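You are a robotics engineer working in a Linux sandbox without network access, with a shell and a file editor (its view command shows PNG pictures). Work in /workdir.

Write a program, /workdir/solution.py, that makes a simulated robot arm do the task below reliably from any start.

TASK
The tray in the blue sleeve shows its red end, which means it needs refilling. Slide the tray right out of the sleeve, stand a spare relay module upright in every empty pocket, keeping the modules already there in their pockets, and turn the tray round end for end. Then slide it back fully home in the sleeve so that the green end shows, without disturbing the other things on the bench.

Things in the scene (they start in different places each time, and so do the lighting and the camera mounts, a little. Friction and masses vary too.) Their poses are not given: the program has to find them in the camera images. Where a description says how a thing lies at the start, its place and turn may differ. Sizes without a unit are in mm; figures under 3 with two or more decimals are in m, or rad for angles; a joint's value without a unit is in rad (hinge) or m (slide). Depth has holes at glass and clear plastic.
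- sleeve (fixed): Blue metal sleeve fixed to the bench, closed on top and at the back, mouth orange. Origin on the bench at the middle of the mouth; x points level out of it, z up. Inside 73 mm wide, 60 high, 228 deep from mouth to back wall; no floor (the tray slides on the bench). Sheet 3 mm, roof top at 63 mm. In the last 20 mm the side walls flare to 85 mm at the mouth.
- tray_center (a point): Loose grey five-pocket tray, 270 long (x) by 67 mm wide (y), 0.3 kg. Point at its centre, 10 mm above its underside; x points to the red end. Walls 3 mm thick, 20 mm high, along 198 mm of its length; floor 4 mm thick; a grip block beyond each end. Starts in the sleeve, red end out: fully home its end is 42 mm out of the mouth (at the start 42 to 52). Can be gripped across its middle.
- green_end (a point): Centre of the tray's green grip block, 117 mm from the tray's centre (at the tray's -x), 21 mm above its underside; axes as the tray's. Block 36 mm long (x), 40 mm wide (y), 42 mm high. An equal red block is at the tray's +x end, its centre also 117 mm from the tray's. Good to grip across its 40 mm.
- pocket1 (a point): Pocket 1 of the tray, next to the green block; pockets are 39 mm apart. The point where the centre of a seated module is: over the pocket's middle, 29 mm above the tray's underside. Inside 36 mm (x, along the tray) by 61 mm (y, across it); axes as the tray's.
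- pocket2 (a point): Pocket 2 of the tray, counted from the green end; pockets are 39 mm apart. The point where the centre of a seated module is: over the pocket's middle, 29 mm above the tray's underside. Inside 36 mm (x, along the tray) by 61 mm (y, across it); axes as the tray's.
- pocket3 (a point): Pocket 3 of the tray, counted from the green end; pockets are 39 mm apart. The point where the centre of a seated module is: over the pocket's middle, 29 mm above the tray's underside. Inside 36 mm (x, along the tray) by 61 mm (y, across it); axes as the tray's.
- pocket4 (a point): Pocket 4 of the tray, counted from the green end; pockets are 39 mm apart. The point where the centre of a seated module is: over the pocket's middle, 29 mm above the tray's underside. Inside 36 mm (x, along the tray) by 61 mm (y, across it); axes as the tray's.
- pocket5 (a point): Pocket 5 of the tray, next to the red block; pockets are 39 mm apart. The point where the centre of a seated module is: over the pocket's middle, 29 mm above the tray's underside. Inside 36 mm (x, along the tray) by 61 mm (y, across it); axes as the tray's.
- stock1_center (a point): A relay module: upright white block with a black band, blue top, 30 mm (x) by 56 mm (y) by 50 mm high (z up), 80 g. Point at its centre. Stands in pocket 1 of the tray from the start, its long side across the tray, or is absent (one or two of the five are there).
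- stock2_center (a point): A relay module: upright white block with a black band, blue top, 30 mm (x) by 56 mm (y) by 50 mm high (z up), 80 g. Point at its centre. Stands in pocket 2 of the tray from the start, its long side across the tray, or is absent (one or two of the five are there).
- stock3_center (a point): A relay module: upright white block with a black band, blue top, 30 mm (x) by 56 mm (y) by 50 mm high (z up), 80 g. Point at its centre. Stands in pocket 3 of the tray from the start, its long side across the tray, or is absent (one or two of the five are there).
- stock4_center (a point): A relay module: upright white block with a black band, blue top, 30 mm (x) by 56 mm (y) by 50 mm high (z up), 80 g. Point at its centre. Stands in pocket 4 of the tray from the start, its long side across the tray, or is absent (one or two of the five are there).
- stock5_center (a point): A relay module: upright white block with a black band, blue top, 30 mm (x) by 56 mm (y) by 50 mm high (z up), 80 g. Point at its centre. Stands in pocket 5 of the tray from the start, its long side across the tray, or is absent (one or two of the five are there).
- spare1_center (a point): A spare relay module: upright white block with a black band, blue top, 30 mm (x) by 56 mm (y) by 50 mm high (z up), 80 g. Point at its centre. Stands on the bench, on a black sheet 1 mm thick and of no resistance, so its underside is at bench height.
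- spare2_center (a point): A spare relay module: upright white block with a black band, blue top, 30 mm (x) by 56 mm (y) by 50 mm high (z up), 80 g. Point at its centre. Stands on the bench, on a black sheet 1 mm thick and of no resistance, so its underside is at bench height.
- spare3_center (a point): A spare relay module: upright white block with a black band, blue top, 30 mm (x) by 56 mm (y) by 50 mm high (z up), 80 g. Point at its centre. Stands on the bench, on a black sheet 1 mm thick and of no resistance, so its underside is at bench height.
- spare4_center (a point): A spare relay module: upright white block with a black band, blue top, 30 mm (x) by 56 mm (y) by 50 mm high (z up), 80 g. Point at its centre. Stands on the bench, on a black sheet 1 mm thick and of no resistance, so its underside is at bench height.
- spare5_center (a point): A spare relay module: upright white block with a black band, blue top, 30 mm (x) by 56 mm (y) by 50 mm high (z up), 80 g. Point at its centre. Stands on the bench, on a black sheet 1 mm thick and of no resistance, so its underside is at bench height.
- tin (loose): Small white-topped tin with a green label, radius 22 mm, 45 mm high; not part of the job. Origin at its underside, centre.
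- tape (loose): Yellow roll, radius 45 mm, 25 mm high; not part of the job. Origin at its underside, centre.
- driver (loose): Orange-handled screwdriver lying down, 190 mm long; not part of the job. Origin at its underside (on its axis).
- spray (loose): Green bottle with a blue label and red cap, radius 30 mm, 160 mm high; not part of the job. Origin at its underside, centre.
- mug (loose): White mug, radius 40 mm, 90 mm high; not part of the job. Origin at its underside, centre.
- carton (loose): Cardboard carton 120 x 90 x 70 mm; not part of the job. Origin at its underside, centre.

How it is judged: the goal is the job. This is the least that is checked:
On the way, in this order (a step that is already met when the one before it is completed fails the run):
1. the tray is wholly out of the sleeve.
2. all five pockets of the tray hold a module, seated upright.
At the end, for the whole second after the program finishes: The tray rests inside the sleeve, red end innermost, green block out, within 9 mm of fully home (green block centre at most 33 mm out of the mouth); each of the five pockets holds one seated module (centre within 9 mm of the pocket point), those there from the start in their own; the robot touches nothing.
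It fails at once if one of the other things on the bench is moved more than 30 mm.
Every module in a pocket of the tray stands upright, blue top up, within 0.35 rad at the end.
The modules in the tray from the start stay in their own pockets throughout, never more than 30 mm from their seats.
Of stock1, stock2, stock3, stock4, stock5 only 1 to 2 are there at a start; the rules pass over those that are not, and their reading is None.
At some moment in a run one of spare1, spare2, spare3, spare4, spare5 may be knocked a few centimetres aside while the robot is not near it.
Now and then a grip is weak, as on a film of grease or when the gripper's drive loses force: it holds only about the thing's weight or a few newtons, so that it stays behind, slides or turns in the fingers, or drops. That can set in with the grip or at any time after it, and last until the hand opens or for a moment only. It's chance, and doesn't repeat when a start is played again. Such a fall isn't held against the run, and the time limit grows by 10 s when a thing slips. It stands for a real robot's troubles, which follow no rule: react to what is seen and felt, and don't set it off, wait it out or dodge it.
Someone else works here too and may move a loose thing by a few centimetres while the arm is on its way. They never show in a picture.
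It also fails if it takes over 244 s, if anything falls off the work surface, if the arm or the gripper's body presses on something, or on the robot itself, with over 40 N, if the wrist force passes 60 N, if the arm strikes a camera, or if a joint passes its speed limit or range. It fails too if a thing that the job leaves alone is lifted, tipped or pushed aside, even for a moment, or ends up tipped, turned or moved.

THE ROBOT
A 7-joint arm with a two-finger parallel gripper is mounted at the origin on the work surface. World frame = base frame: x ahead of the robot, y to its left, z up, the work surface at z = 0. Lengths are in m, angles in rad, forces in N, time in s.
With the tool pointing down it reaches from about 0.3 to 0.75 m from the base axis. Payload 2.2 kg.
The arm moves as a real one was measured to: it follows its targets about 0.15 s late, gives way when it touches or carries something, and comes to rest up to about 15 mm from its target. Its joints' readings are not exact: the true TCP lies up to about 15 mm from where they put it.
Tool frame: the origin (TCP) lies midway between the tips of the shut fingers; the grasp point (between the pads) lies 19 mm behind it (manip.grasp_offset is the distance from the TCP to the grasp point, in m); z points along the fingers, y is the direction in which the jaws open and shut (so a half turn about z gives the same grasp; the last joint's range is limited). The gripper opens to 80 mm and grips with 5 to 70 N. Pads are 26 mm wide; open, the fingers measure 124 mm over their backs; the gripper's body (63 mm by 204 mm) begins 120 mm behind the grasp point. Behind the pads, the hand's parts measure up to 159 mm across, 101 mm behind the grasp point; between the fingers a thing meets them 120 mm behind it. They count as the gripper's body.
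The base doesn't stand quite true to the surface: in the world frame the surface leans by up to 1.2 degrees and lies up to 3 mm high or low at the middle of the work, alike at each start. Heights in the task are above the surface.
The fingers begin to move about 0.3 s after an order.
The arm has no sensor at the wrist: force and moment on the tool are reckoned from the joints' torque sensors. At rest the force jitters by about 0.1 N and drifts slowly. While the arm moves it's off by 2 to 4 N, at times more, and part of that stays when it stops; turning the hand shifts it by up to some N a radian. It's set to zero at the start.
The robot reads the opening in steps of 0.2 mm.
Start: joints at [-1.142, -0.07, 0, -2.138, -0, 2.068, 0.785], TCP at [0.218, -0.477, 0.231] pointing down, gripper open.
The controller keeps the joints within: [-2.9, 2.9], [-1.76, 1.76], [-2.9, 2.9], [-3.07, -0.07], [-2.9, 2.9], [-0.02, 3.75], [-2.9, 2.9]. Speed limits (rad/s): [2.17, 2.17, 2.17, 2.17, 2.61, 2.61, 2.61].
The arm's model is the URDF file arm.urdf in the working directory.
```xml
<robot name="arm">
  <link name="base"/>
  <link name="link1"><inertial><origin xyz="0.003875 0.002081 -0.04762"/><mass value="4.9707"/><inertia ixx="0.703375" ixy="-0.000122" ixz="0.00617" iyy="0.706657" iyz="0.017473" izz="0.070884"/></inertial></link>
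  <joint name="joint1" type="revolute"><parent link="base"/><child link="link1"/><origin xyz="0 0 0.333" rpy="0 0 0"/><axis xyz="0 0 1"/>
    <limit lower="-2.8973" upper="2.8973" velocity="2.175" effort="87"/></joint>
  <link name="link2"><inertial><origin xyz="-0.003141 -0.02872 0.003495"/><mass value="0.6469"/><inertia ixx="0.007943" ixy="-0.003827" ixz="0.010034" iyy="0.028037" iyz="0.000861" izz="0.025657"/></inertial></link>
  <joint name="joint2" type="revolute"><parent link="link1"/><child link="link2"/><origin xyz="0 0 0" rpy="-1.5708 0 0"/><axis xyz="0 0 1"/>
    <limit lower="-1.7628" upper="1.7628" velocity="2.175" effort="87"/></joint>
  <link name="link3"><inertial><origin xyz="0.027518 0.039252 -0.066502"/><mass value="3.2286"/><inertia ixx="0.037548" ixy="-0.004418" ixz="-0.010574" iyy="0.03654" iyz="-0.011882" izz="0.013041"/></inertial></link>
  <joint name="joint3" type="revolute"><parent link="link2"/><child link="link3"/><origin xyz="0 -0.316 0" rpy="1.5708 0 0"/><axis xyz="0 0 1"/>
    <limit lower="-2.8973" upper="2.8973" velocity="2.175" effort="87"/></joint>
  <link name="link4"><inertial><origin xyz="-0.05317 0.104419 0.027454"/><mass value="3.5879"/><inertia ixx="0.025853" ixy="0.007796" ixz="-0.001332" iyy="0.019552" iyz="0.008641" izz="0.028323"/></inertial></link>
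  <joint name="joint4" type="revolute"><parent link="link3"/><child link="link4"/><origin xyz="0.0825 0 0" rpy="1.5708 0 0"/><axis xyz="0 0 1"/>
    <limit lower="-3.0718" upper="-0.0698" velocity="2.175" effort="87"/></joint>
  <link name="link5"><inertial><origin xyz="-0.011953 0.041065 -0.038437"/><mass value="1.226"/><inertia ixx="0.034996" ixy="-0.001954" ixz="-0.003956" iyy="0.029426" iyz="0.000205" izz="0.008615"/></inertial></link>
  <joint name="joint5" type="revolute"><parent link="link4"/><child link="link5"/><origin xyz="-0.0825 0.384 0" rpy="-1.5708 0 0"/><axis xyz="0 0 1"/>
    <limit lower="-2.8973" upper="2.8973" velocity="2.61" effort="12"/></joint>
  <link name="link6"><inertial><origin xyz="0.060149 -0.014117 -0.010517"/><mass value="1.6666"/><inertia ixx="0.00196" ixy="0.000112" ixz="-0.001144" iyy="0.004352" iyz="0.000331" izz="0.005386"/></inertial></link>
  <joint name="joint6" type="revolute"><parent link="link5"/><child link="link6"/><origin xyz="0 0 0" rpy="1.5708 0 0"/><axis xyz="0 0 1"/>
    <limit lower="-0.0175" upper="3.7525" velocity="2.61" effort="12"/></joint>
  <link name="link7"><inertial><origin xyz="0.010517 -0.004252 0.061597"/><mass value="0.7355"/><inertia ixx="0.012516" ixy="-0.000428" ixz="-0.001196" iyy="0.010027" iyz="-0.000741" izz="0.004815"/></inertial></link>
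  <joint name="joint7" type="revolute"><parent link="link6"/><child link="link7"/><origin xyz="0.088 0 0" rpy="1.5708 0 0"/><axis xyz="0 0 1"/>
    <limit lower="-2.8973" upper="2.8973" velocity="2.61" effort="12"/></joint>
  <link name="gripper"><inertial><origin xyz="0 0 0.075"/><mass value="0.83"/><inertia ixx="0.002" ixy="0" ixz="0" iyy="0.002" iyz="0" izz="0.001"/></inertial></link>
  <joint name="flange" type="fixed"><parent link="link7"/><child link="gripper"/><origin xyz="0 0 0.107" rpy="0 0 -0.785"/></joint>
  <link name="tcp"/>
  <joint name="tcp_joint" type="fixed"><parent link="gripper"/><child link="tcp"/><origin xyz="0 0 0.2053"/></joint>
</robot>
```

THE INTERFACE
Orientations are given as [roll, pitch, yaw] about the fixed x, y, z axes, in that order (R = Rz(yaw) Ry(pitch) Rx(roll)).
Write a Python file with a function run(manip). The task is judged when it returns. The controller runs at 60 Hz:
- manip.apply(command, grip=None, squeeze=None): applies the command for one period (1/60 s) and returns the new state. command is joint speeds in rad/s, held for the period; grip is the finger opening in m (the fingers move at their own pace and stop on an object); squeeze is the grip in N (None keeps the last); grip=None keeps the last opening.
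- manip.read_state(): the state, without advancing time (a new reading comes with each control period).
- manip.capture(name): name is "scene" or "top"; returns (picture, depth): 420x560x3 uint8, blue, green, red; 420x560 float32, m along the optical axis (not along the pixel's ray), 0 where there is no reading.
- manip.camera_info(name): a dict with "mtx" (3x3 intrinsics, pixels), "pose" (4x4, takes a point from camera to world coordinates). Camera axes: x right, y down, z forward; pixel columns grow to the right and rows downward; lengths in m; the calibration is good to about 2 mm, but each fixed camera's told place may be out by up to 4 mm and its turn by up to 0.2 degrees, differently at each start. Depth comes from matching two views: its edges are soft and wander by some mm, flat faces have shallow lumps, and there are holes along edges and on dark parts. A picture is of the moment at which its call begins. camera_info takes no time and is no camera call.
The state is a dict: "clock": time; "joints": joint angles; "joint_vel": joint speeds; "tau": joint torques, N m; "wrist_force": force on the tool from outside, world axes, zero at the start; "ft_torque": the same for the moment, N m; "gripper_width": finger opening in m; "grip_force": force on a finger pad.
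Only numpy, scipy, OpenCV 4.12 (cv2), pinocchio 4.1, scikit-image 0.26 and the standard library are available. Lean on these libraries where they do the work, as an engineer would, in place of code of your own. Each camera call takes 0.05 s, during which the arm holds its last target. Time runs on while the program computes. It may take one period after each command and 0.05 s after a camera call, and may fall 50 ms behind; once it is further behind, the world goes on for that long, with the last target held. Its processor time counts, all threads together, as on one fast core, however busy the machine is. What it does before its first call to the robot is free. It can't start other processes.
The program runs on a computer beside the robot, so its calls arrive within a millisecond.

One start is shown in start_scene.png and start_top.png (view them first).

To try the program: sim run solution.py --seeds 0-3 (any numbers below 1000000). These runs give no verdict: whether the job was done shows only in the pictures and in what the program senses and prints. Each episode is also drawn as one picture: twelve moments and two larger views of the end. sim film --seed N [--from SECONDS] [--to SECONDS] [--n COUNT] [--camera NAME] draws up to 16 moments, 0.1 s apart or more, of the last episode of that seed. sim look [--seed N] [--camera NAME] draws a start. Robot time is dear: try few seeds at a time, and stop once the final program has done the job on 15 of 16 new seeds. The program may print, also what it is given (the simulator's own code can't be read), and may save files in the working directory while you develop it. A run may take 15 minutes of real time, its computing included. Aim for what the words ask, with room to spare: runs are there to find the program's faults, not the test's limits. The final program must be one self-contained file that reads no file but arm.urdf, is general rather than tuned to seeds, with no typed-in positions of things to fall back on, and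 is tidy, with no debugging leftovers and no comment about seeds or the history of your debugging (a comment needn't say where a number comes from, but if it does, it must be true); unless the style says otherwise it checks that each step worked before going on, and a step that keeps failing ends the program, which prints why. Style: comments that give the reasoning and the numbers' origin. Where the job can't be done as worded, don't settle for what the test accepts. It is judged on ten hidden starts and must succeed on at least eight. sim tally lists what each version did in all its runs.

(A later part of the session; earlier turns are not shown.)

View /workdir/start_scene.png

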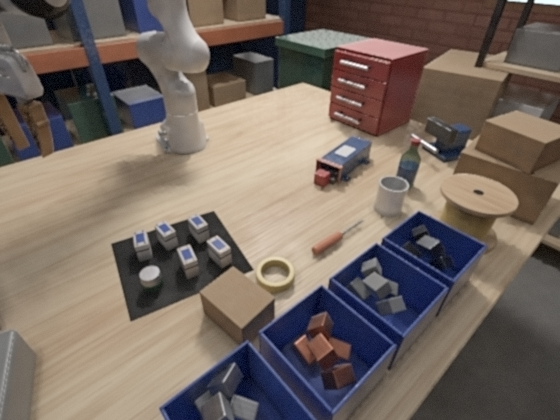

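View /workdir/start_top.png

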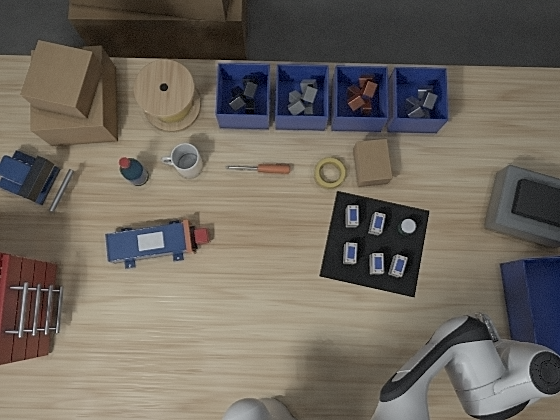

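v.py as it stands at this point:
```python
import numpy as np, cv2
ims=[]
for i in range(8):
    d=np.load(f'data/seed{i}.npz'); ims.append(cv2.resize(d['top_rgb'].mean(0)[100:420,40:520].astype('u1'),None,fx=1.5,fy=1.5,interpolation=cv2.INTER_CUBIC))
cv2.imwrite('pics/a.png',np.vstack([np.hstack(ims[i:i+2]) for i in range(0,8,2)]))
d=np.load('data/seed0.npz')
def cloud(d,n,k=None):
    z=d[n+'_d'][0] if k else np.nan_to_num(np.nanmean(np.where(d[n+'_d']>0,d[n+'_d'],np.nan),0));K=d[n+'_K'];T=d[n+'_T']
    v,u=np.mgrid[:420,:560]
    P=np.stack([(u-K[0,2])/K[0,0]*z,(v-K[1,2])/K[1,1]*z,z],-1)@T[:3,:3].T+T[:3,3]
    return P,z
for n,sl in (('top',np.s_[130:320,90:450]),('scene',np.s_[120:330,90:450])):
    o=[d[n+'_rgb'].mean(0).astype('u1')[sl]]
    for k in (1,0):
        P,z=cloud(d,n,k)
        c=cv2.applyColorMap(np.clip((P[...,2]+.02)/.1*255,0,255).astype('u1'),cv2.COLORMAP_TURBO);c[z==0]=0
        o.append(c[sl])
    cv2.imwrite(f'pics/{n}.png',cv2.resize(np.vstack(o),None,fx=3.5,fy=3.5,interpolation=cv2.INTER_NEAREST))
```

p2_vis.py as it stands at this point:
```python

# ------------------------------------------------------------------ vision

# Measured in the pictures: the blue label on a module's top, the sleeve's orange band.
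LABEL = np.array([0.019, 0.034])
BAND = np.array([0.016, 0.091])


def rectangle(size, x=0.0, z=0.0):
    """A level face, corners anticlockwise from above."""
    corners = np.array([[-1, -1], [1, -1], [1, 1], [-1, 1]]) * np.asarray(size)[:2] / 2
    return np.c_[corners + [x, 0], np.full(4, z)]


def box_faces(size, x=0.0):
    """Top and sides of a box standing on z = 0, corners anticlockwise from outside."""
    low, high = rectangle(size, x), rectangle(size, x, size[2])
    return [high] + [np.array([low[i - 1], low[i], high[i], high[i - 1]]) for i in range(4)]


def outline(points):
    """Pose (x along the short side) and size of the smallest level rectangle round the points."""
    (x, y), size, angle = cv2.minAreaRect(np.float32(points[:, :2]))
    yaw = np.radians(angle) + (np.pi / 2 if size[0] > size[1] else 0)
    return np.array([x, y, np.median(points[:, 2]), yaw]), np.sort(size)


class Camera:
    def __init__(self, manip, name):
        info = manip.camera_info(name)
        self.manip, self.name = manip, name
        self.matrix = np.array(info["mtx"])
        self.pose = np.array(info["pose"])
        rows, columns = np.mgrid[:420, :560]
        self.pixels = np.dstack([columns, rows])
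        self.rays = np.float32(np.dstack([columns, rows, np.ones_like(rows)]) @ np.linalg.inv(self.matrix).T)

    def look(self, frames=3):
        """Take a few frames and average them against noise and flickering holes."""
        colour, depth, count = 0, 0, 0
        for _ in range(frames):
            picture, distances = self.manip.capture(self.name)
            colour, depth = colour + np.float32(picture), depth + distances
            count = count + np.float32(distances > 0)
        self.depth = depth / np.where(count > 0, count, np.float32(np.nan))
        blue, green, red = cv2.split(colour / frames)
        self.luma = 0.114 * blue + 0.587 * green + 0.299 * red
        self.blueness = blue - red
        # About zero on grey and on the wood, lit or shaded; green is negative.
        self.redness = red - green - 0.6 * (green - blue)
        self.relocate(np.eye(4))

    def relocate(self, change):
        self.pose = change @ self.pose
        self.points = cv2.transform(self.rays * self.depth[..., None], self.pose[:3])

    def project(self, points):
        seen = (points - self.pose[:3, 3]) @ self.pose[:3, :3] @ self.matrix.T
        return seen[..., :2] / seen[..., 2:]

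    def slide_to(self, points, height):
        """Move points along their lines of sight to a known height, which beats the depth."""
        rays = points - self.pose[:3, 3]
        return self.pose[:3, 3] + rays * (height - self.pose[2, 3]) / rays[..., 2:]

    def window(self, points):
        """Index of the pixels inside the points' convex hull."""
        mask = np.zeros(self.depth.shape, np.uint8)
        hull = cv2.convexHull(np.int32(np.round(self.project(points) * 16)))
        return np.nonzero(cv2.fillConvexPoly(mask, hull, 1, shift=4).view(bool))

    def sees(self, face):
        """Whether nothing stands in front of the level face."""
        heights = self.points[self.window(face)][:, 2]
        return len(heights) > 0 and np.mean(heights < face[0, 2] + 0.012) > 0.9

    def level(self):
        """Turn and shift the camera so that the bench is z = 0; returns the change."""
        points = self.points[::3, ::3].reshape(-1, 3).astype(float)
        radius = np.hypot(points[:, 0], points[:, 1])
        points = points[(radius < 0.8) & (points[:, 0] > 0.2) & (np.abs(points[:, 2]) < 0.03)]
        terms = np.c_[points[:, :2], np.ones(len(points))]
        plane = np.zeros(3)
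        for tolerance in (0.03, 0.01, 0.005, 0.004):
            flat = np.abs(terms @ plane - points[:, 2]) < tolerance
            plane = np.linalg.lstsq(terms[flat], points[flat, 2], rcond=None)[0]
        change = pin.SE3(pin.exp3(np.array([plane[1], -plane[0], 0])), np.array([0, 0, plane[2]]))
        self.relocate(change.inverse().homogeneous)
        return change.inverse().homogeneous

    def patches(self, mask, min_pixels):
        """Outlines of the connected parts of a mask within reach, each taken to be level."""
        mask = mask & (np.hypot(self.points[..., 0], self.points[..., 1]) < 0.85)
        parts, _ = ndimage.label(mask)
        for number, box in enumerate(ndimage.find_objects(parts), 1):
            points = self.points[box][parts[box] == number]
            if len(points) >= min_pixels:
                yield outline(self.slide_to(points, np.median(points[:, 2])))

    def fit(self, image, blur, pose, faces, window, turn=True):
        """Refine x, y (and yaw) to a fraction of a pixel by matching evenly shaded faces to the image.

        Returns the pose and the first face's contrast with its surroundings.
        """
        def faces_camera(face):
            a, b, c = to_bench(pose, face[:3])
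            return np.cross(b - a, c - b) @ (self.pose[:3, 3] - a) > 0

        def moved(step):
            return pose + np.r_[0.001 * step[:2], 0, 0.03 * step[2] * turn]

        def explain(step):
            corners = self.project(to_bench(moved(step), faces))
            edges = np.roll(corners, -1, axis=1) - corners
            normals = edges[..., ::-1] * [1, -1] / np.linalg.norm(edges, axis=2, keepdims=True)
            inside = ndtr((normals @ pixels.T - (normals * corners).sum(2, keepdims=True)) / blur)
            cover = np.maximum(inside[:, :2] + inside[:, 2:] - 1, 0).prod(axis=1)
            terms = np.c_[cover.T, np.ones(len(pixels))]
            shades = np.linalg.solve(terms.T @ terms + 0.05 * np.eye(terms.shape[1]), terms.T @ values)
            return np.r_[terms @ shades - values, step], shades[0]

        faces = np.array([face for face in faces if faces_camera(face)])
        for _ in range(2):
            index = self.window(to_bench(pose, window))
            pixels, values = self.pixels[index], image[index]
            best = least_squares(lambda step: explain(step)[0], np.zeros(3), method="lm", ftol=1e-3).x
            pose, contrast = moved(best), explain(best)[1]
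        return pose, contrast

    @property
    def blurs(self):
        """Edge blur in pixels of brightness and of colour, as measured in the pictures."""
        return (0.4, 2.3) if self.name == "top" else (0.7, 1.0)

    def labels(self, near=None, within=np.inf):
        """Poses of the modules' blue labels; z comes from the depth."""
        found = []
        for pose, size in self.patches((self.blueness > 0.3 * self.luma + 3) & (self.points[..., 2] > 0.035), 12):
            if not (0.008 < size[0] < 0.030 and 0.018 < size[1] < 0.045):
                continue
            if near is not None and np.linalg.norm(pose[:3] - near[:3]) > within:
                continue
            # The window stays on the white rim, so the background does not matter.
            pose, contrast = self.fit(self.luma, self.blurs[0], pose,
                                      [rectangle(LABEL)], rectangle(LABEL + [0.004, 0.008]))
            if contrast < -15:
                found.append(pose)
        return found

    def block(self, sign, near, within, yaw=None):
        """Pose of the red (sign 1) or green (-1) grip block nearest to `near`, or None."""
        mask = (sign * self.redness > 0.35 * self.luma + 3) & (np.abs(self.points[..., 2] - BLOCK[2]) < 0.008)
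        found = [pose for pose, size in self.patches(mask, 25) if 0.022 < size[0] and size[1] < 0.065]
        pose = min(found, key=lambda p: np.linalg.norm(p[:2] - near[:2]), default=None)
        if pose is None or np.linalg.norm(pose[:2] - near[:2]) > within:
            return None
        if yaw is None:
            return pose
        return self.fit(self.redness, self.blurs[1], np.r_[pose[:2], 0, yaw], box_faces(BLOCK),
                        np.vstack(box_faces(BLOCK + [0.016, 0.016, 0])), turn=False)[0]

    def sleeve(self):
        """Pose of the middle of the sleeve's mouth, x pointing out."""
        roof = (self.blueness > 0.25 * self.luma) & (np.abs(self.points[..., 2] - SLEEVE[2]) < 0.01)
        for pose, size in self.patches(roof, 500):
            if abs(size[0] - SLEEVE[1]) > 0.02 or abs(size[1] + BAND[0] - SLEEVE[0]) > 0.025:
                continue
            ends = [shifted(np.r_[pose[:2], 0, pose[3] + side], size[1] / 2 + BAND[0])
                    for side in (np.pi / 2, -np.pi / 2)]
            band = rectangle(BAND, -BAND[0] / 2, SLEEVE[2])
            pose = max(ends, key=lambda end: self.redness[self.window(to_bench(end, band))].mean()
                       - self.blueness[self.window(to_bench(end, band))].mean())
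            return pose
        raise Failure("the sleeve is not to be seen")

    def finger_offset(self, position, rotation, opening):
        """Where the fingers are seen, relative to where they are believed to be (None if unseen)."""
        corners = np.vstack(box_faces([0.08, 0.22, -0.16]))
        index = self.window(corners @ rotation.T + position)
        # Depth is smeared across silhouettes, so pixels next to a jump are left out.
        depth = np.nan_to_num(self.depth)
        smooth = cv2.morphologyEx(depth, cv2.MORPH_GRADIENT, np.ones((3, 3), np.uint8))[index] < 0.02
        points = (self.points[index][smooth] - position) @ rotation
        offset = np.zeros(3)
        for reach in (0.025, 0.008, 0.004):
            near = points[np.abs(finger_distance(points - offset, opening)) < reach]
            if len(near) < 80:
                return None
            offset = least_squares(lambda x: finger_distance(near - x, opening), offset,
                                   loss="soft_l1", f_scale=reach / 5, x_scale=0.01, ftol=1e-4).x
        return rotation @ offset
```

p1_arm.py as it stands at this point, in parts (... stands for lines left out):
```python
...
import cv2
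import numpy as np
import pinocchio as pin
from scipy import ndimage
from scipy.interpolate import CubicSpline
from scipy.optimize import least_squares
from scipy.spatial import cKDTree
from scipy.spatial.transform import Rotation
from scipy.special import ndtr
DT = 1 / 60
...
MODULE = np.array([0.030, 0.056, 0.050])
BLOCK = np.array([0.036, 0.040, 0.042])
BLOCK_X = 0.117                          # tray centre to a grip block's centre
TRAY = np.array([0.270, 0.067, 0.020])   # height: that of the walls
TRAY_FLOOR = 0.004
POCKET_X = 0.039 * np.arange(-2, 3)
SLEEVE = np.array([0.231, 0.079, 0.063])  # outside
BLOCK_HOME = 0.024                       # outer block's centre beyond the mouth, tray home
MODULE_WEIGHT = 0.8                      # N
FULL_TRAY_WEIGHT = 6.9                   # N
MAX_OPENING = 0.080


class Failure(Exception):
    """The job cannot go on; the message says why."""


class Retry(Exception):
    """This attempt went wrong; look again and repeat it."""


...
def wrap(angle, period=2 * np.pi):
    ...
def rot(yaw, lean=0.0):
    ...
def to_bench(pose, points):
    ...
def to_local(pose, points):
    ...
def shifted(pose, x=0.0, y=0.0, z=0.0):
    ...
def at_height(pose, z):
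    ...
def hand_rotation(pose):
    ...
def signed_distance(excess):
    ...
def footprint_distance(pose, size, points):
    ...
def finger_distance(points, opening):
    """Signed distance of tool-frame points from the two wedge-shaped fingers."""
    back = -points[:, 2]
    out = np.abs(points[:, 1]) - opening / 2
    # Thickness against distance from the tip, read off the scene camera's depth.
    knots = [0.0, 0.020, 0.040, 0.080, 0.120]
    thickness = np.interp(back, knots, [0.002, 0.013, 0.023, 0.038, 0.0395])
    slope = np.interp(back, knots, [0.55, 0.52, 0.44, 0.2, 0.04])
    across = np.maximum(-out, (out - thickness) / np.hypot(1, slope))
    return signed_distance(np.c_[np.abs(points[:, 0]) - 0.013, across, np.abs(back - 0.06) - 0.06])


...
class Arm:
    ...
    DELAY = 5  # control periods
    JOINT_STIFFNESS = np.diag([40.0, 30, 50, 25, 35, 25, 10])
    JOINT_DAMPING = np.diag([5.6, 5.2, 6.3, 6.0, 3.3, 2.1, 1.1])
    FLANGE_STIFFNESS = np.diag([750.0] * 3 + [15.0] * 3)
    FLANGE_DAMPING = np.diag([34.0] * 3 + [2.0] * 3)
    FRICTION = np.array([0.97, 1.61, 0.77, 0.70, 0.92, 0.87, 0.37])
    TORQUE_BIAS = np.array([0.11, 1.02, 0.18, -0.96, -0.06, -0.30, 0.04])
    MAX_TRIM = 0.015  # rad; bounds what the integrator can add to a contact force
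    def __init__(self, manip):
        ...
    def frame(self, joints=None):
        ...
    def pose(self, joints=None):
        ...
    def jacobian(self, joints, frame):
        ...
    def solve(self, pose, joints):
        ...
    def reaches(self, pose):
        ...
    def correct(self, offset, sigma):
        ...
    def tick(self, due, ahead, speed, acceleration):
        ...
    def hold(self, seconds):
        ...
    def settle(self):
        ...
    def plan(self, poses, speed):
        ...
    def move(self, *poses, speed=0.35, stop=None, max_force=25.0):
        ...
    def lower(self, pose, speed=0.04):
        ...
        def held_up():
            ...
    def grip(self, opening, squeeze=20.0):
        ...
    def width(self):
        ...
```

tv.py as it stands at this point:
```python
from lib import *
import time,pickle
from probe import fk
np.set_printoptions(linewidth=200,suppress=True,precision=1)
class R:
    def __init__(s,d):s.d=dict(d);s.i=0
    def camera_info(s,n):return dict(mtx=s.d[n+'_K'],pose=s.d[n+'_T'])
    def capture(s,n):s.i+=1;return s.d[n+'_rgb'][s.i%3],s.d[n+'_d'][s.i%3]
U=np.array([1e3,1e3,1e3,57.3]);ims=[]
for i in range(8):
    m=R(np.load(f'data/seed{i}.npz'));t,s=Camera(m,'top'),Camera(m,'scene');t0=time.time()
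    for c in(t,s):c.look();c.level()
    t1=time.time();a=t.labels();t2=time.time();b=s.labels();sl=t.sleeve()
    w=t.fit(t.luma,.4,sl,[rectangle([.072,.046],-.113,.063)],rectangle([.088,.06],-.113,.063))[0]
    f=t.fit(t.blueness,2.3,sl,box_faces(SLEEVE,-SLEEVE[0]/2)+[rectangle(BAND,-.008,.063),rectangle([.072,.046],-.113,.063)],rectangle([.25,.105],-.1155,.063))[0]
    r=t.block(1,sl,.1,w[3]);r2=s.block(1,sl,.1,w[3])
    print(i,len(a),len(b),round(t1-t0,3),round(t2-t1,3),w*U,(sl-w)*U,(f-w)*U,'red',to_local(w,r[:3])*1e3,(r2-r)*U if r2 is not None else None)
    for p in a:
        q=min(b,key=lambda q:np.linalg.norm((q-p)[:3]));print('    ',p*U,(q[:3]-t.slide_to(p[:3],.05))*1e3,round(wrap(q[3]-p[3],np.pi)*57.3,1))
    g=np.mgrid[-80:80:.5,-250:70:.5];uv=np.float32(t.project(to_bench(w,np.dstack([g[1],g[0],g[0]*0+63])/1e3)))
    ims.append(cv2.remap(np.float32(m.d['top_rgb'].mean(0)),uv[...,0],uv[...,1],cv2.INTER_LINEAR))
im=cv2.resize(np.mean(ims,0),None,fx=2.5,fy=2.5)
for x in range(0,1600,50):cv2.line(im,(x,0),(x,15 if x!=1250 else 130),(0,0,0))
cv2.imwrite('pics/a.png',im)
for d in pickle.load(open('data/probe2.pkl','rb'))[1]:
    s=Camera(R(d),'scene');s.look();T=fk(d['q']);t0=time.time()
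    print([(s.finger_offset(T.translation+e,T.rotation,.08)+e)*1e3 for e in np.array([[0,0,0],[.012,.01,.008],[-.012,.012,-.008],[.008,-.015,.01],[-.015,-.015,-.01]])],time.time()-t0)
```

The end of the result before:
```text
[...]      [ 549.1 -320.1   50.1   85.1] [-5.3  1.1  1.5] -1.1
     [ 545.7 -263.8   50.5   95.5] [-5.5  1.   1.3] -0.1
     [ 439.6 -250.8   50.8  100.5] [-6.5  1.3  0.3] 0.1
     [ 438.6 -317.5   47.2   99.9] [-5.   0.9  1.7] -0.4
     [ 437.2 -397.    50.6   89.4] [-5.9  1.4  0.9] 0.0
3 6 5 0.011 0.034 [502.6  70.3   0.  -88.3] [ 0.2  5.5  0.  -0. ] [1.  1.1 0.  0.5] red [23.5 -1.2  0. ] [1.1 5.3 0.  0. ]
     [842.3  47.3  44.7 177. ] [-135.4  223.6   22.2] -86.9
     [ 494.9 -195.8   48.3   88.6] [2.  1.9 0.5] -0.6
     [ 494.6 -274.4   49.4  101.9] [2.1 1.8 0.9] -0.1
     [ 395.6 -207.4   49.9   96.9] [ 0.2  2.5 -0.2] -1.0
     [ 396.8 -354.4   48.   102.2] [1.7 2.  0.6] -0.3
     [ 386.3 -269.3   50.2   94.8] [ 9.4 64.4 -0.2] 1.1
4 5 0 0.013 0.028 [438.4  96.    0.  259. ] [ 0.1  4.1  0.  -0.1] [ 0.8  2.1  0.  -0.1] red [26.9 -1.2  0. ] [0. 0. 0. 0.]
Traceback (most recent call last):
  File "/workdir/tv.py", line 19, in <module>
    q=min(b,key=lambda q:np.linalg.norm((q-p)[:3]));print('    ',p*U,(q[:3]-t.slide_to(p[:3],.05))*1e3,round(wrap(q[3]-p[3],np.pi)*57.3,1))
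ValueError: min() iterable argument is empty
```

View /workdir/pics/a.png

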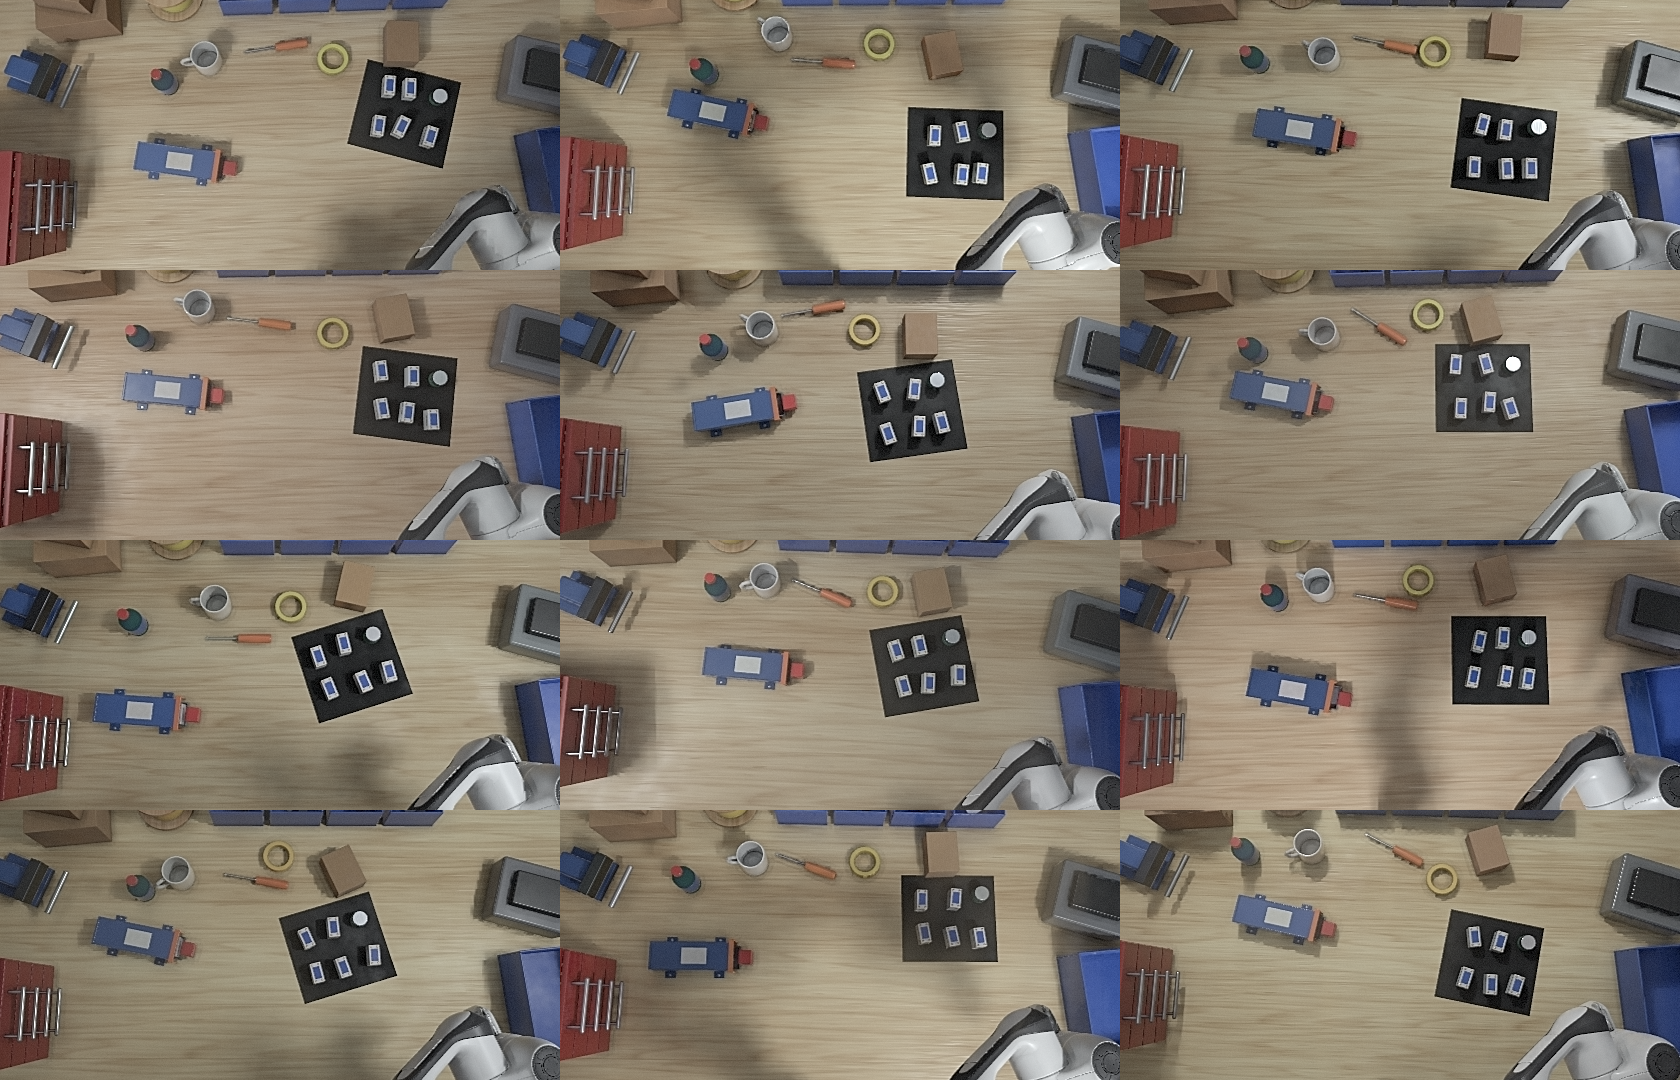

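```bash
cd /workdir; sed -n '1,9p' tv.py > tc.py; cat >> tc.py <<'E'
for i in range(8):
    m=R(np.load(f'data/seed{i}.npz'));t,s=Camera(m,'top'),Camera(m,'scene')
    for c in(t,s):c.look();c.level()
    a=[p for p in t.labels() if p[0]<.7];sl=t.sleeve();r=t.block(1,sl,.1,sl[3])
    for c in (t,s):
        im=m.d[c.name+'_rgb'].mean(0);f=lambda p,q:np.median(im[c.window(to_bench(p,q))],0).astype(int)
        print(i,c.name[:3],'lab',*[f(p,rectangle([.01,.02])) for p in a[::2]],'white',f(sl,rectangle([.03,.02],-.113,.063)),'roof',f(sl,rectangle([.03,.02],-.19,.063)),'red',f(r,rectangle([.015,.015],0,.042)),'wood',f(r,rectangle([.05,.05],.12)))
    ims.append(m.d['scene_rgb'][0][100:380,50:450])
cv2.imwrite('pics/b.png',np.vstack([np.hstack(ims[:4]),np.hstack(ims[4:])]))
E
python3 tc.py; sed -i 's/for p in a:/for p in a if b else []:/' tv.py;OMP_NUM_THREADS=1 python3 tv.py | tail -26
```

View /workdir/pics/b.png

View /workdir/pics/a.png

```text
0 top lab [120  75  60] [126  80  64] [121  76  61] white [184 183 178] roof [141  98  78] red [ 75  74 153] wood [124 146 158]
0 sce lab [137  97  85] [137 101  92] [133  92  82] white [219 224 226] roof [180 156 147] red [145 154 206] wood [156 184 203]
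1 top lab [143  93  75] [138  89  71] [115  70  54] white [180 180 177] roof [140  96  74] red [ 76  76 167] wood [138 165 173]
1 sce lab [155 117 105] [149 115 106] [119  83  74] white [202 206 207] roof [153 119 103] red [114 116 186] wood [168 194 206]
2 top lab [109  64  51] [110  65  51] [107  62  48] white [165 167 164] roof [131 104  92] red [ 70  69 135] wood [129 153 164]
2 sce lab [133  85  70] [125  85  75] [128  83  69] white [195 199 200] roof [135  99  84] red [ 81  85 162] wood [153 182 199]
3 top lab [124  79  62] [124  80  63] [123  78  61] white [189 187 182] roof [140  99  79] red [ 81  81 156] wood [130 153 165]
3 sce lab [137  98  87] [126  88  77] [125  86  75] white [209 212 214] roof [147 100  77] red [ 82  85 179] wood [148 176 196]
4 top lab [138  93  77] [143  95  77] [140  89  70] white [158 155 151] roof [127  88  66] red [ 53  53 113] wood [133 159 168]
4 sce lab [171 143 136] [173 148 144] [193 173 172] white [178 182 185] roof [138 106  94] red [ 73  81 142] wood [155 186 203]
5 top lab [125  75  57] [124  75  59] [123  77  61] white [183 183 185] roof [151 112  95] red [ 85  84 163] wood [136 158 173]
5 sce lab [142  97  83] [130  89  78] [132  89  76] white [218 220 226] roof [177 143 131] red [129 132 202] wood [167 193 212]
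6 top lab [118  78  67] [128  90  79] [141  94  80] white [171 180 178] roof [122  89  73] red [ 81  84 165] wood [124 146 160]
6 sce lab [173 157 155] [195 185 188] [180 148 142] white [195 207 212] roof [134 102  93] red [ 99 105 192] wood [146 171 193]
7 top lab [138  82  64] [142  85  67] [142  84  67] white [186 183 180] roof [136  94  74] red [ 81  79 167] wood [141 161 179]
7 sce lab [144  92  76] [139  90  78] [139  94  86] white [187 190 196] roof [131 102  97] red [ 85  90 176] wood [148 174 199]
     [842.3  47.3  44.7 177. ] [-135.4  223.6   22.2] -86.9
     [ 494.9 -195.8   48.3   88.6] [2.  1.9 0.5] -0.6
     [ 494.6 -274.4   49.4  101.9] [2.1 1.8 0.9] -0.1
     [ 395.6 -207.4   49.9   96.9] [ 0.2  2.5 -0.2] -1.0
     [ 396.8 -354.4   48.   102.2] [1.7 2.  0.6] -0.3
     [ 386.3 -269.3   50.2   94.8] [ 9.4 64.4 -0.2] 1.1
4 5 0 0.009 0.024 [438.4  96.    0.  259. ] [ 0.1  4.1  0.  -0.1] [ 0.8  2.1  0.  -0.1] red [26.9 -1.2  0. ] [0. 0. 0. 0.]
5 5 5 0.009 0.021 [471.4 259.5   0.  264.2] [0.8 4.1 0.  0.1] [0.6 1.1 0.  0.2] red [23.  -1.8  0. ] [-3.3  5.4  0.   0. ]
     [ 500.2 -271.7   47.2   59.2] [ 0.6 -1.3  0.2] 0.8
     [ 494.1 -338.1   52.6   71.9] [ 2.  -1.7  1.1] -0.5
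     [ 400.3 -224.7   49.2   62.7] [ 1.2 -2.2  0.6] 0.5
     [ 385.8 -306.9   51.    66.1] [ 0.8 -2.2  0.4] 0.7
     [ 360.9 -369.5   49.4   75.2] [ 2.1 -2.2  0.9] 0.2
6 5 0 0.01 0.026 [501.8 213.9   0.  266.9] [0.4 6.4 0.  0.3] [-0.1  1.4  0.  -0.3] red [31.3 -0.8  0. ] [-2.   3.2  0.   0. ]
7 5 5 0.009 0.029 [456.9 197.5   0.  263. ] [0.7 4.5 0.  0.3] [0.1 1.6 0.  0. ] red [22.6 -0.4  0. ] [-0.6  5.4  0.   0. ]
     [ 555.9 -379.4   51.2   88.2] [-0.4  2.1  0.4] -0.2
     [ 548.5 -294.    49.3   89.5] [-0.9  1.9 -0.1] -0.6
     [ 456.4 -448.2   51.2   81. ] [-0.3  2.3  1. ] -0.9
     [ 437.7 -383.5   51.    94.3] [-1.9  2.5 -0.2] 0.1
     [ 432.5 -306.7   48.9  105.6] [-0.8  2.6  0.4] -0.0
[array([ 3.9,  1.3, -1.2]), array([ 3.9,  1.3, -1.2]), array([ 3.9,  1.3, -1.2]), array([ 3.9,  1.3, -1.2]), array([ 3.9,  1.3, -1.2])] 0.05497145652770996
[array([ 0.6, -0.4,  2.6]), array([ 0.7, -0.3,  3.7]), array([ 0.6, -0.4,  2.5]), array([ 10.4, -22.5,  29.9]), array([  1.1, -21.3,   8. ])] 0.05840349197387695
[array([0.8, 0. , 8.9]), array([0.8, 0. , 9.3]), array([0.7, 0. , 8.6]), array([  8.4, -25.3,  30.1]), array([  0.5, -24.9,   8.3])] 0.05692315101623535
[array([-0.5, -1.5,  4.1]), array([-0.5, -1.5,  4.2]), array([-0.5, -1.5,  3.7]), array([  9.7, -25.2,  29.6]), array([-0.5, -1.5,  3.7])] 0.057015180587768555
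[array([ 0.2, -0.4,  6.2]), array([ 0.2, -0.4,  6.2]), array([ 0.2, -0.4,  6.2]), array([  7.5, -25.4,  31. ]), array([  0.7, -24.8,   9.5])] 0.05384230613708496
[array([-0.2, -1.1,  5.3]), array([-0.2, -1.1,  5.3]), array([-0.2, -1.1,  5.3]), array([  8.1, -26.1,  30. ]), array([  1.2, -25.5,   9.9])] 0.06455540657043457
[ WARN:0@1.408] global loadsave.cpp:1063 imwrite_ Unsupported depth image for selected encoder is fallbacked to CV_8U.
```

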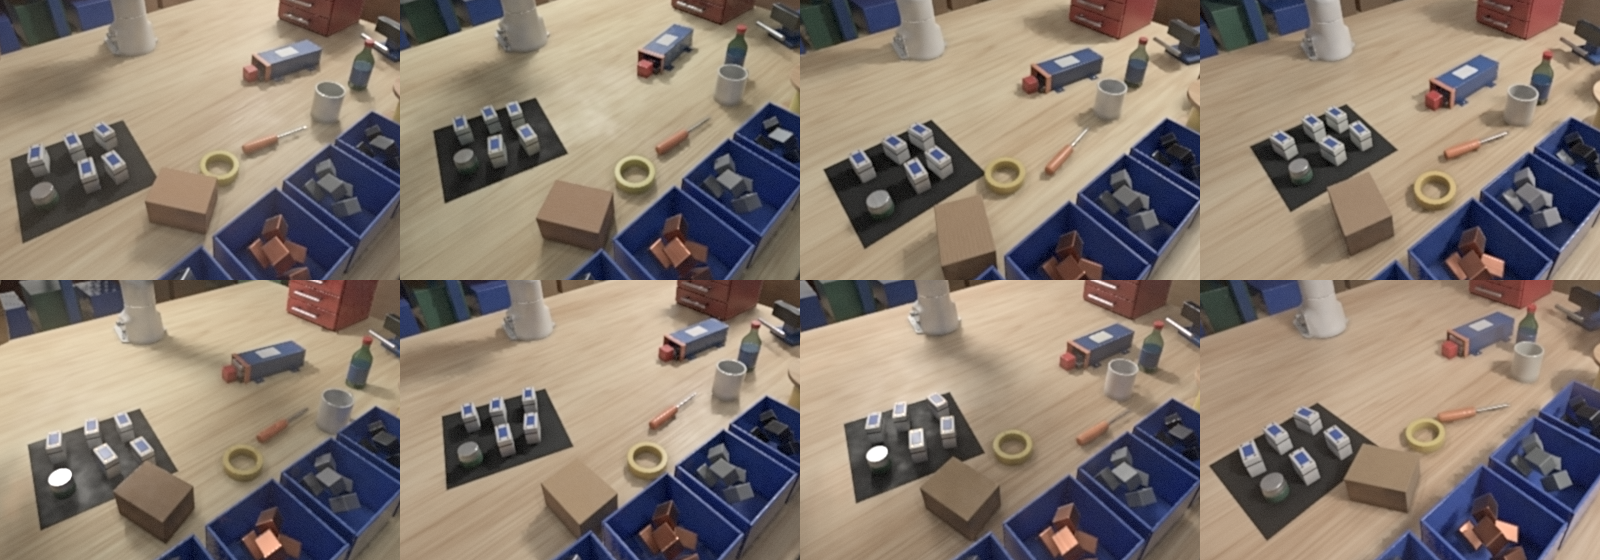

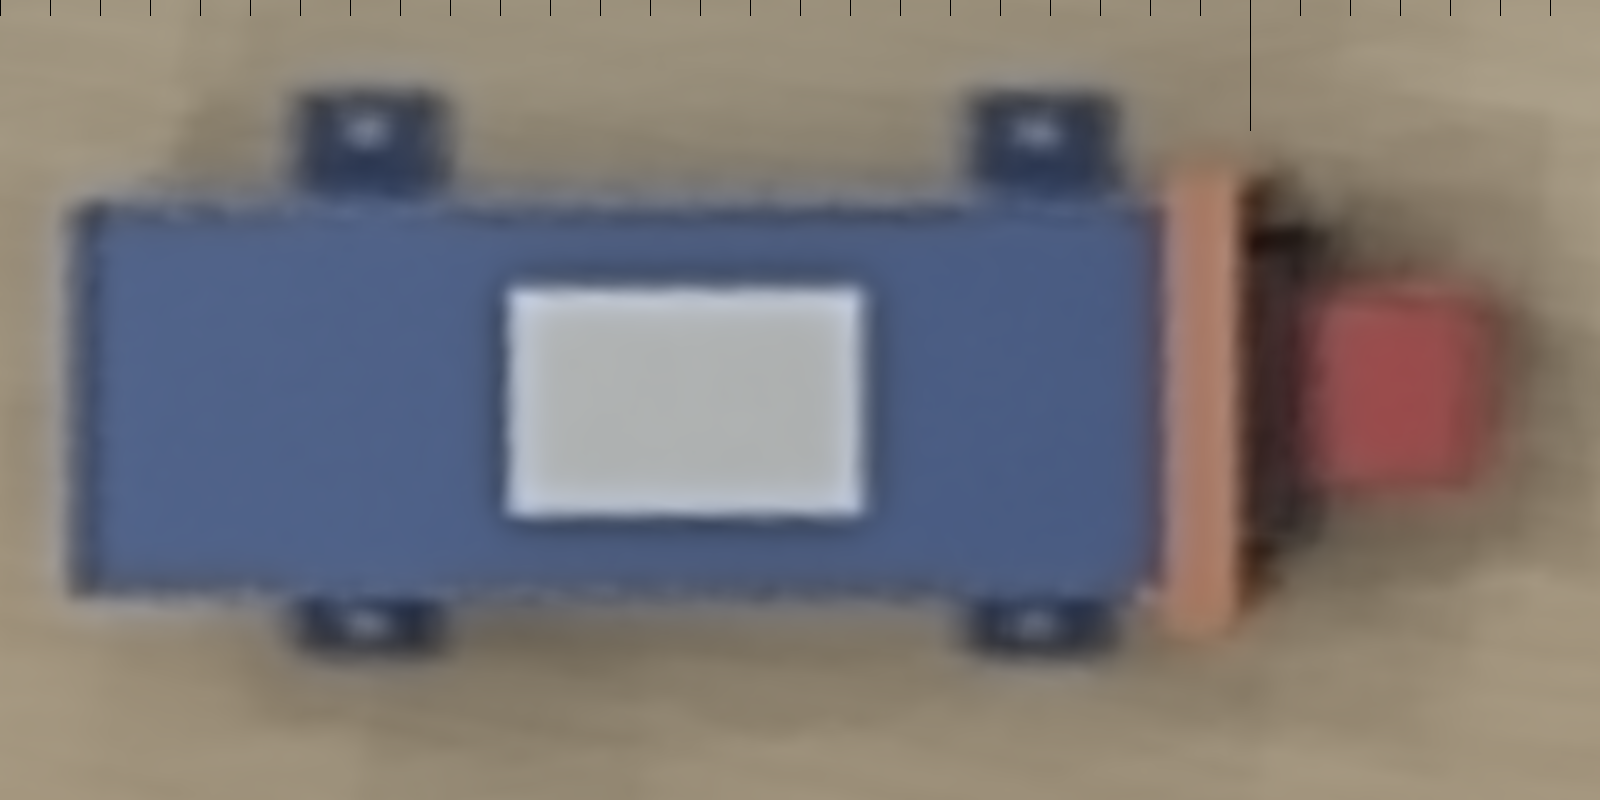

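```bash
cd /workdir; python3 - <<'E'
s=open('p2_vis.py').read()
s=s[:s.index('    def finger_offset')]+'''    def finger_offset(self, position, rotation, opening, search):
        """Where the fingers are seen, relative to where they are believed to be (None if unseen).

        Their outline in the picture gives the line of sight and the depth the distance along it.
        """
        spots, normals, hulls = [], [], []
        for side in (-1, 1):
            corners = [[edge * width / 2, side * (opening / 2 + out), -back]
                       for back, thickness, width in FINGER for out in (0, thickness) for edge in (-1, 1)]
            hulls.append(cv2.convexHull(np.float32(self.project(corners @ rotation.T + position)))[:, 0])
        for hull, other in (hulls, hulls[::-1]):
            for start, edge in zip(hull, np.roll(hull, -1, axis=0) - hull):
                length = np.linalg.norm(edge)
                for spot in start + np.outer(np.arange(0.5, length) / length, edge):
                    if cv2.pointPolygonTest(other, spot, True) < -1:
                        spots.append(spot)
                        normals.append([edge[1] / length, -edge[0] / length])
        spots, normals = np.array(spots), np.array(normals)
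        tip, root = self.project(position - np.outer([0, 0.1], rotation[:, 2]))
        free = (spots - root) @ (tip - root) > 0  # higher up they merge with the hand's body
        spots, normals = spots[free], normals[free]
        slopes = [cv2.Sobel(self.picture, -1, *order, scale=1 / 8) for order in ((1, 0), (0, 1))]
        sight = position - self.pose[:3, 3]
        pixel_size = sight @ self.pose[:3, 2] / self.matrix[0, 0]
        shift = np.zeros(2)
        for span, step in ((search / pixel_size, 0.7), (0.7, 0.1)):
            shifts = shift + np.mgrid[-span:span:step, -span:span:step].reshape(2, -1).T
            where = np.float32(spots + shifts[:, None])
            across = sum(cv2.remap(slope, where, None, cv2.INTER_LINEAR) * normals[:, [axis]]
                         for axis, slope in enumerate(slopes))
            # The root keeps a few strong edges in the background from outvoting the outline.
            shift = shifts[np.sqrt(np.linalg.norm(across, axis=2)).mean(axis=1).argmax()]
        offset = self.pose[:3, :2] @ shift * pixel_size

        inside = np.zeros(self.depth.shape, np.uint8)
        for hull in hulls:
            cv2.fillConvexPoly(inside, np.int32((hull + shift) * 16), 1, shift=4)
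        points = self.points[cv2.erode(inside, np.ones((5, 5), np.uint8)) > 0] - position - offset
        points = points[-points @ rotation[:, 2] < 0.11]
        if len(points) < 40:
            return None
        along = np.outer(np.arange(-search, search, 0.0005), sight / np.linalg.norm(sight))
        misfit = [np.minimum(np.abs(finger_distance((points - d) @ rotation, opening)), 0.004).mean()
                  for d in along]
        self.dbg = (spots + shift, min(misfit))
        return offset + along[np.argmin(misfit)] if min(misfit) < 0.002 else None

'''
s=s.replace("blue, green, red = cv2.split(colour / frames)","self.picture = colour / frames\n        blue, green, red = cv2.split(self.picture)")
open('p2_vis.py','w').write(s)
s=open('p1_arm.py').read()
a=s.index("    # Thickness against");b=s.index("\n\n# ------",a)
s=s[:a]+'''    thickness = np.interp(back, FINGER[:, 0], FINGER[:, 1])
    width = np.interp(back, FINGER[:, 0], FINGER[:, 2])
    return signed_distance(np.c_[np.abs(points[:, 0]) - width / 2, np.maximum(-out, out - thickness),
                                 np.maximum(-back, back - FINGER[-1, 0])])
'''+s[b:]
s=s.replace("MAX_OPENING = 0.080\n","""MAX_OPENING = 0.080

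# A finger as the scene camera shows it: distance from the tip, thickness, width.
FINGER = np.array([[0, 2, 19], [40, 22, 22], [80, 38, 26], [120, 39.5, 26]]) / 1000
""")
open('p1_arm.py','w').write(s)
E
cat p1_arm.py p2_vis.py > lib.py; sed -n '1,9p' tv.py > tc.py; cat >> tc.py <<'E'
for d in pickle.load(open('data/probe2.pkl','rb'))[1]:
    s=Camera(R(d),'scene');s.look();T=fk(d['q']);t0=time.time()
    print(*[(s.finger_offset(T.translation+e,T.rotation,.08,.028)+e)*1e3 for e in np.array([[.012,.01,.008],[-.012,.012,-.008],[.008,-.015,.01],[-.015,-.015,-.01],[0,0,0]])],time.time()-t0,s.dbg[1])
    c=s.dbg[0].mean(0);k=9;A=np.array([[k,0,320-k*c[0]],[0,k,320-k*c[1]]]);im=cv2.warpAffine(s.picture,A,(640,700),flags=cv2.INTER_CUBIC)
    for p in s.dbg[0]:cv2.circle(im,tuple((A@np.r_[p,1]).astype(int)),1,(0,255,0),-1)
    ims.append(im)
cv2.imwrite('pics/a.png',np.hstack(ims[:3]).clip(0,255).astype('u1'))
E
python3 tc.py
```

View /workdir/pics/a.png

```text
[ 3.8  0.3 -0.9] [ 4.   0.2 -2. ] [ 3.8  0.7 -1.5] [ 4.1  1.8 -1.8] [ 3.9  0.6 -1.8] 0.11058545112609863 0.0012984283198031773
[ 0.6 -1.4  4.3] [ 0.9 -0.7  2. ] [ 0.9 -0.8  3.8] [ 1.2 -0.1  1.1] [ 1.  -0.6  3.4] 0.07621335983276367 0.001541515184814979
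[-0.  -1.6  4.8] [-0.6 -0.8  1.1] [-0.1 -0.7  4. ] [ 0.2 -0.3  1.9] [-0.1 -0.9  3.4] 0.06570029258728027 0.0014604720262025562
[-0.7 -1.8  2.8] [-0.3 -1.   2.2] [-0.3 -1.2  2.9] [-0.1 -0.6  1.9] [-0.2 -1.2  3.2] 0.06562066078186035 0.001494256882304884
[-0.2 -1.8  4.8] [-0.7 -1.5  1.3] [-0.3 -1.2  3.8] [-0.1 -0.4  1.3] [-0.5 -1.3  2.7] 0.06631708145141602 0.0014987707071282717
[-0.3 -1.8  3.1] [-0.4 -1.4  1.9] [-0.4 -1.5  2.7] [ 0.2 -0.5  1.7] [-0.5 -1.4  2.5] 0.06760096549987793 0.0013549307864681968
```

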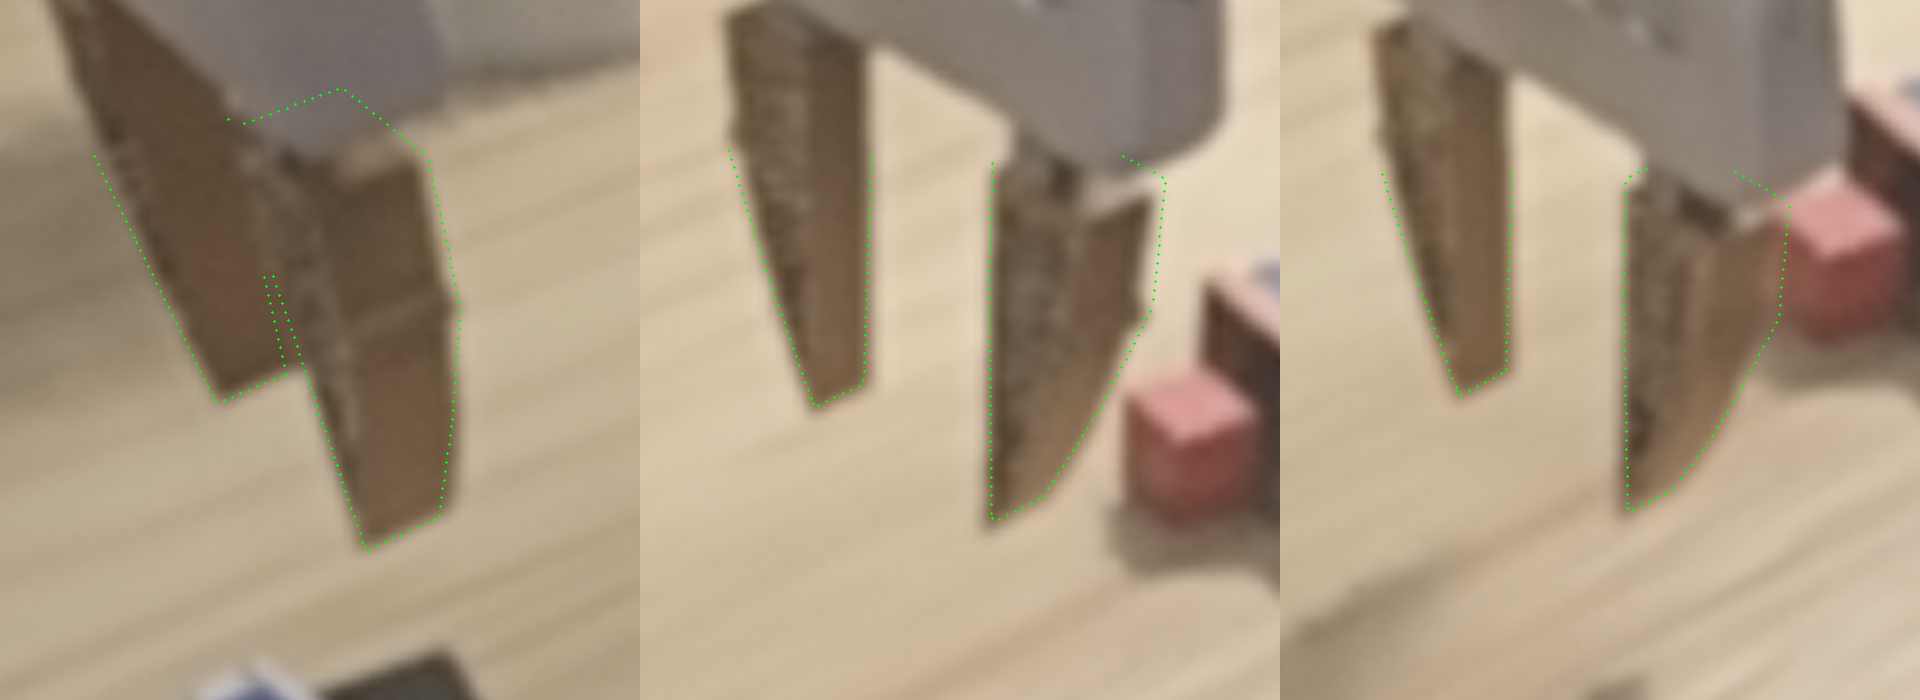

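```bash
cd /workdir; python3 - <<'E'
s=open('p2_vis.py').read()
a=s.index("        spots, normals, hulls = [], [], []");b=s.index("        slopes = [cv2.Sobel")
s=s[:a]+'''        sections = FINGER[:-1]  # higher up the fingers merge with the hand's body
        spots, normals, hulls, backs = [], [], [], []
        for side in (-1, 1):
            corners = np.array([[edge * width / 2, side * (opening / 2 + out), -back]
                                for back, thickness, width in sections
                                for out in (0, thickness) for edge in (-1, 1)])
            pixels = np.float32(self.project(corners @ rotation.T + position))
            order = cv2.convexHull(pixels, returnPoints=False)[:, 0]
            hulls.append(pixels[order])
            backs.append(-corners[order, 2])
        for hull, other, back in zip(hulls, hulls[::-1], backs):
            for i in range(len(hull)):
                if back[i - 1] == back[i] == sections[-1, 0]:
                    continue
                edge = hull[i] - hull[i - 1]
                length = np.linalg.norm(edge)
                spacing = 0.3 if back[i - 1] == back[i] == 0 else 1.0  # only the tips fix the height
                for spot in hull[i - 1] + np.outer(np.arange(0.5, length, spacing) / length, edge):
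                    if cv2.pointPolygonTest(other, spot, True) < -2:
                        spots.append(spot)
                        normals.append([edge[1] / length, -edge[0] / length])
        spots, normals = np.array(spots), np.array(normals)
'''+s[b:]
s=s.replace("            shift = shifts[np","            self.sc=np.sqrt(np.linalg.norm(across, axis=2)).mean(axis=1).max()\n            shift = shifts[np")
open('p2_vis.py','w').write(s)
E
sed -i 's/^FINGER = .*/FINGER = np.array([[0, 2, 19], [35, 18, 21], [75, 33, 24], [120, 39.5, 26]]) \/ 1000/' p1_arm.py
cat p1_arm.py p2_vis.py > lib.py; sed -n '1,9p' tv.py > tf.py; cat >> tf.py <<'E'
C=[]
for d in pickle.load(open('data/probe2.pkl','rb'))[1]:
    s=Camera(R(d),'scene');s.look();C.append((s,fk(d['q'])))
C+=C[:1]*2
def sc():
    o=[]
    for s,T in C:s.finger_offset(T.translation,T.rotation,.08,.008);o.append([s.sc,s.dbg[1]*1e3])
    return np.mean(o,0)
best=sc();print(best)
for it in range(5):
  for i in range(3):
    for j in (1,2):
      for d in (.001,-.001):
        FINGER[i,j]+=d;r=sc()
        if r@[1,-.5]>best@[1,-.5] and FINGER[i,j]>0:best=r;break
        FINGER[i,j]-=d
  print(best.round(3).tolist(),FINGER.ravel()*1e3)
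E
python3 tf.py; python3 tc.py
```

```text
[6.8 1.5]
[6.962, 1.42] [  0.    2.   20.   35.   19.   22.   75.   34.   25.  120.   39.5  26. ]
[6.985, 1.332] [  0.    2.   21.   35.   20.   22.   75.   35.   25.  120.   39.5  26. ]
[7.008, 1.334] [  0.    2.   22.   35.   21.   22.   75.   34.   25.  120.   39.5  26. ]
[7.008, 1.334] [  0.    2.   22.   35.   21.   22.   75.   34.   25.  120.   39.5  26. ]
[7.008, 1.334] [  0.    2.   22.   35.   21.   22.   75.   34.   25.  120.   39.5  26. ]
[ 5.   0.5 -0.4] [ 4.9  0.4 -1.1] [ 5.1  1.1 -0.1] [ 5.1  1.6 -0.6] [ 5.1  0.8 -0.4] 0.09400248527526855 0.0014306822866319885
[ 1.5 -2.2  2.8] [ 1.8 -1.4  2.1] [ 1.9 -1.6  3. ] [ 2.3 -1.3  2.1] [ 1.9 -1.4  2.6] 0.06832265853881836 0.0015121486021005394
[ 0.6 -2.1  3.6] [ 0.3 -1.9  2.5] [ 0.5 -1.6  3.4] [ 0.8 -1.5  2.7] [ 0.7 -2.   3.3] 0.06127524375915527 0.001508506797918911
Traceback (most recent call last):
  File "/workdir/tc.py", line 12, in <module>
    print(*[(s.finger_offset(T.translation+e,T.rotation,.08,.028)+e)*1e3 for e in np.array([[.012,.01,.008],[-.012,.012,-.008],[.008,-.015,.01],[-.015,-.015,-.01],[0,0,0]])],time.time()-t0,s.dbg[1])
             ~~~~~~~~~~~~~~~~~~~~~~~~~~~~~~~~~~~~~~~~~~~~~~~~~~~~^~
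TypeError: unsupported operand type(s) for +: 'NoneType' and 'float'
```

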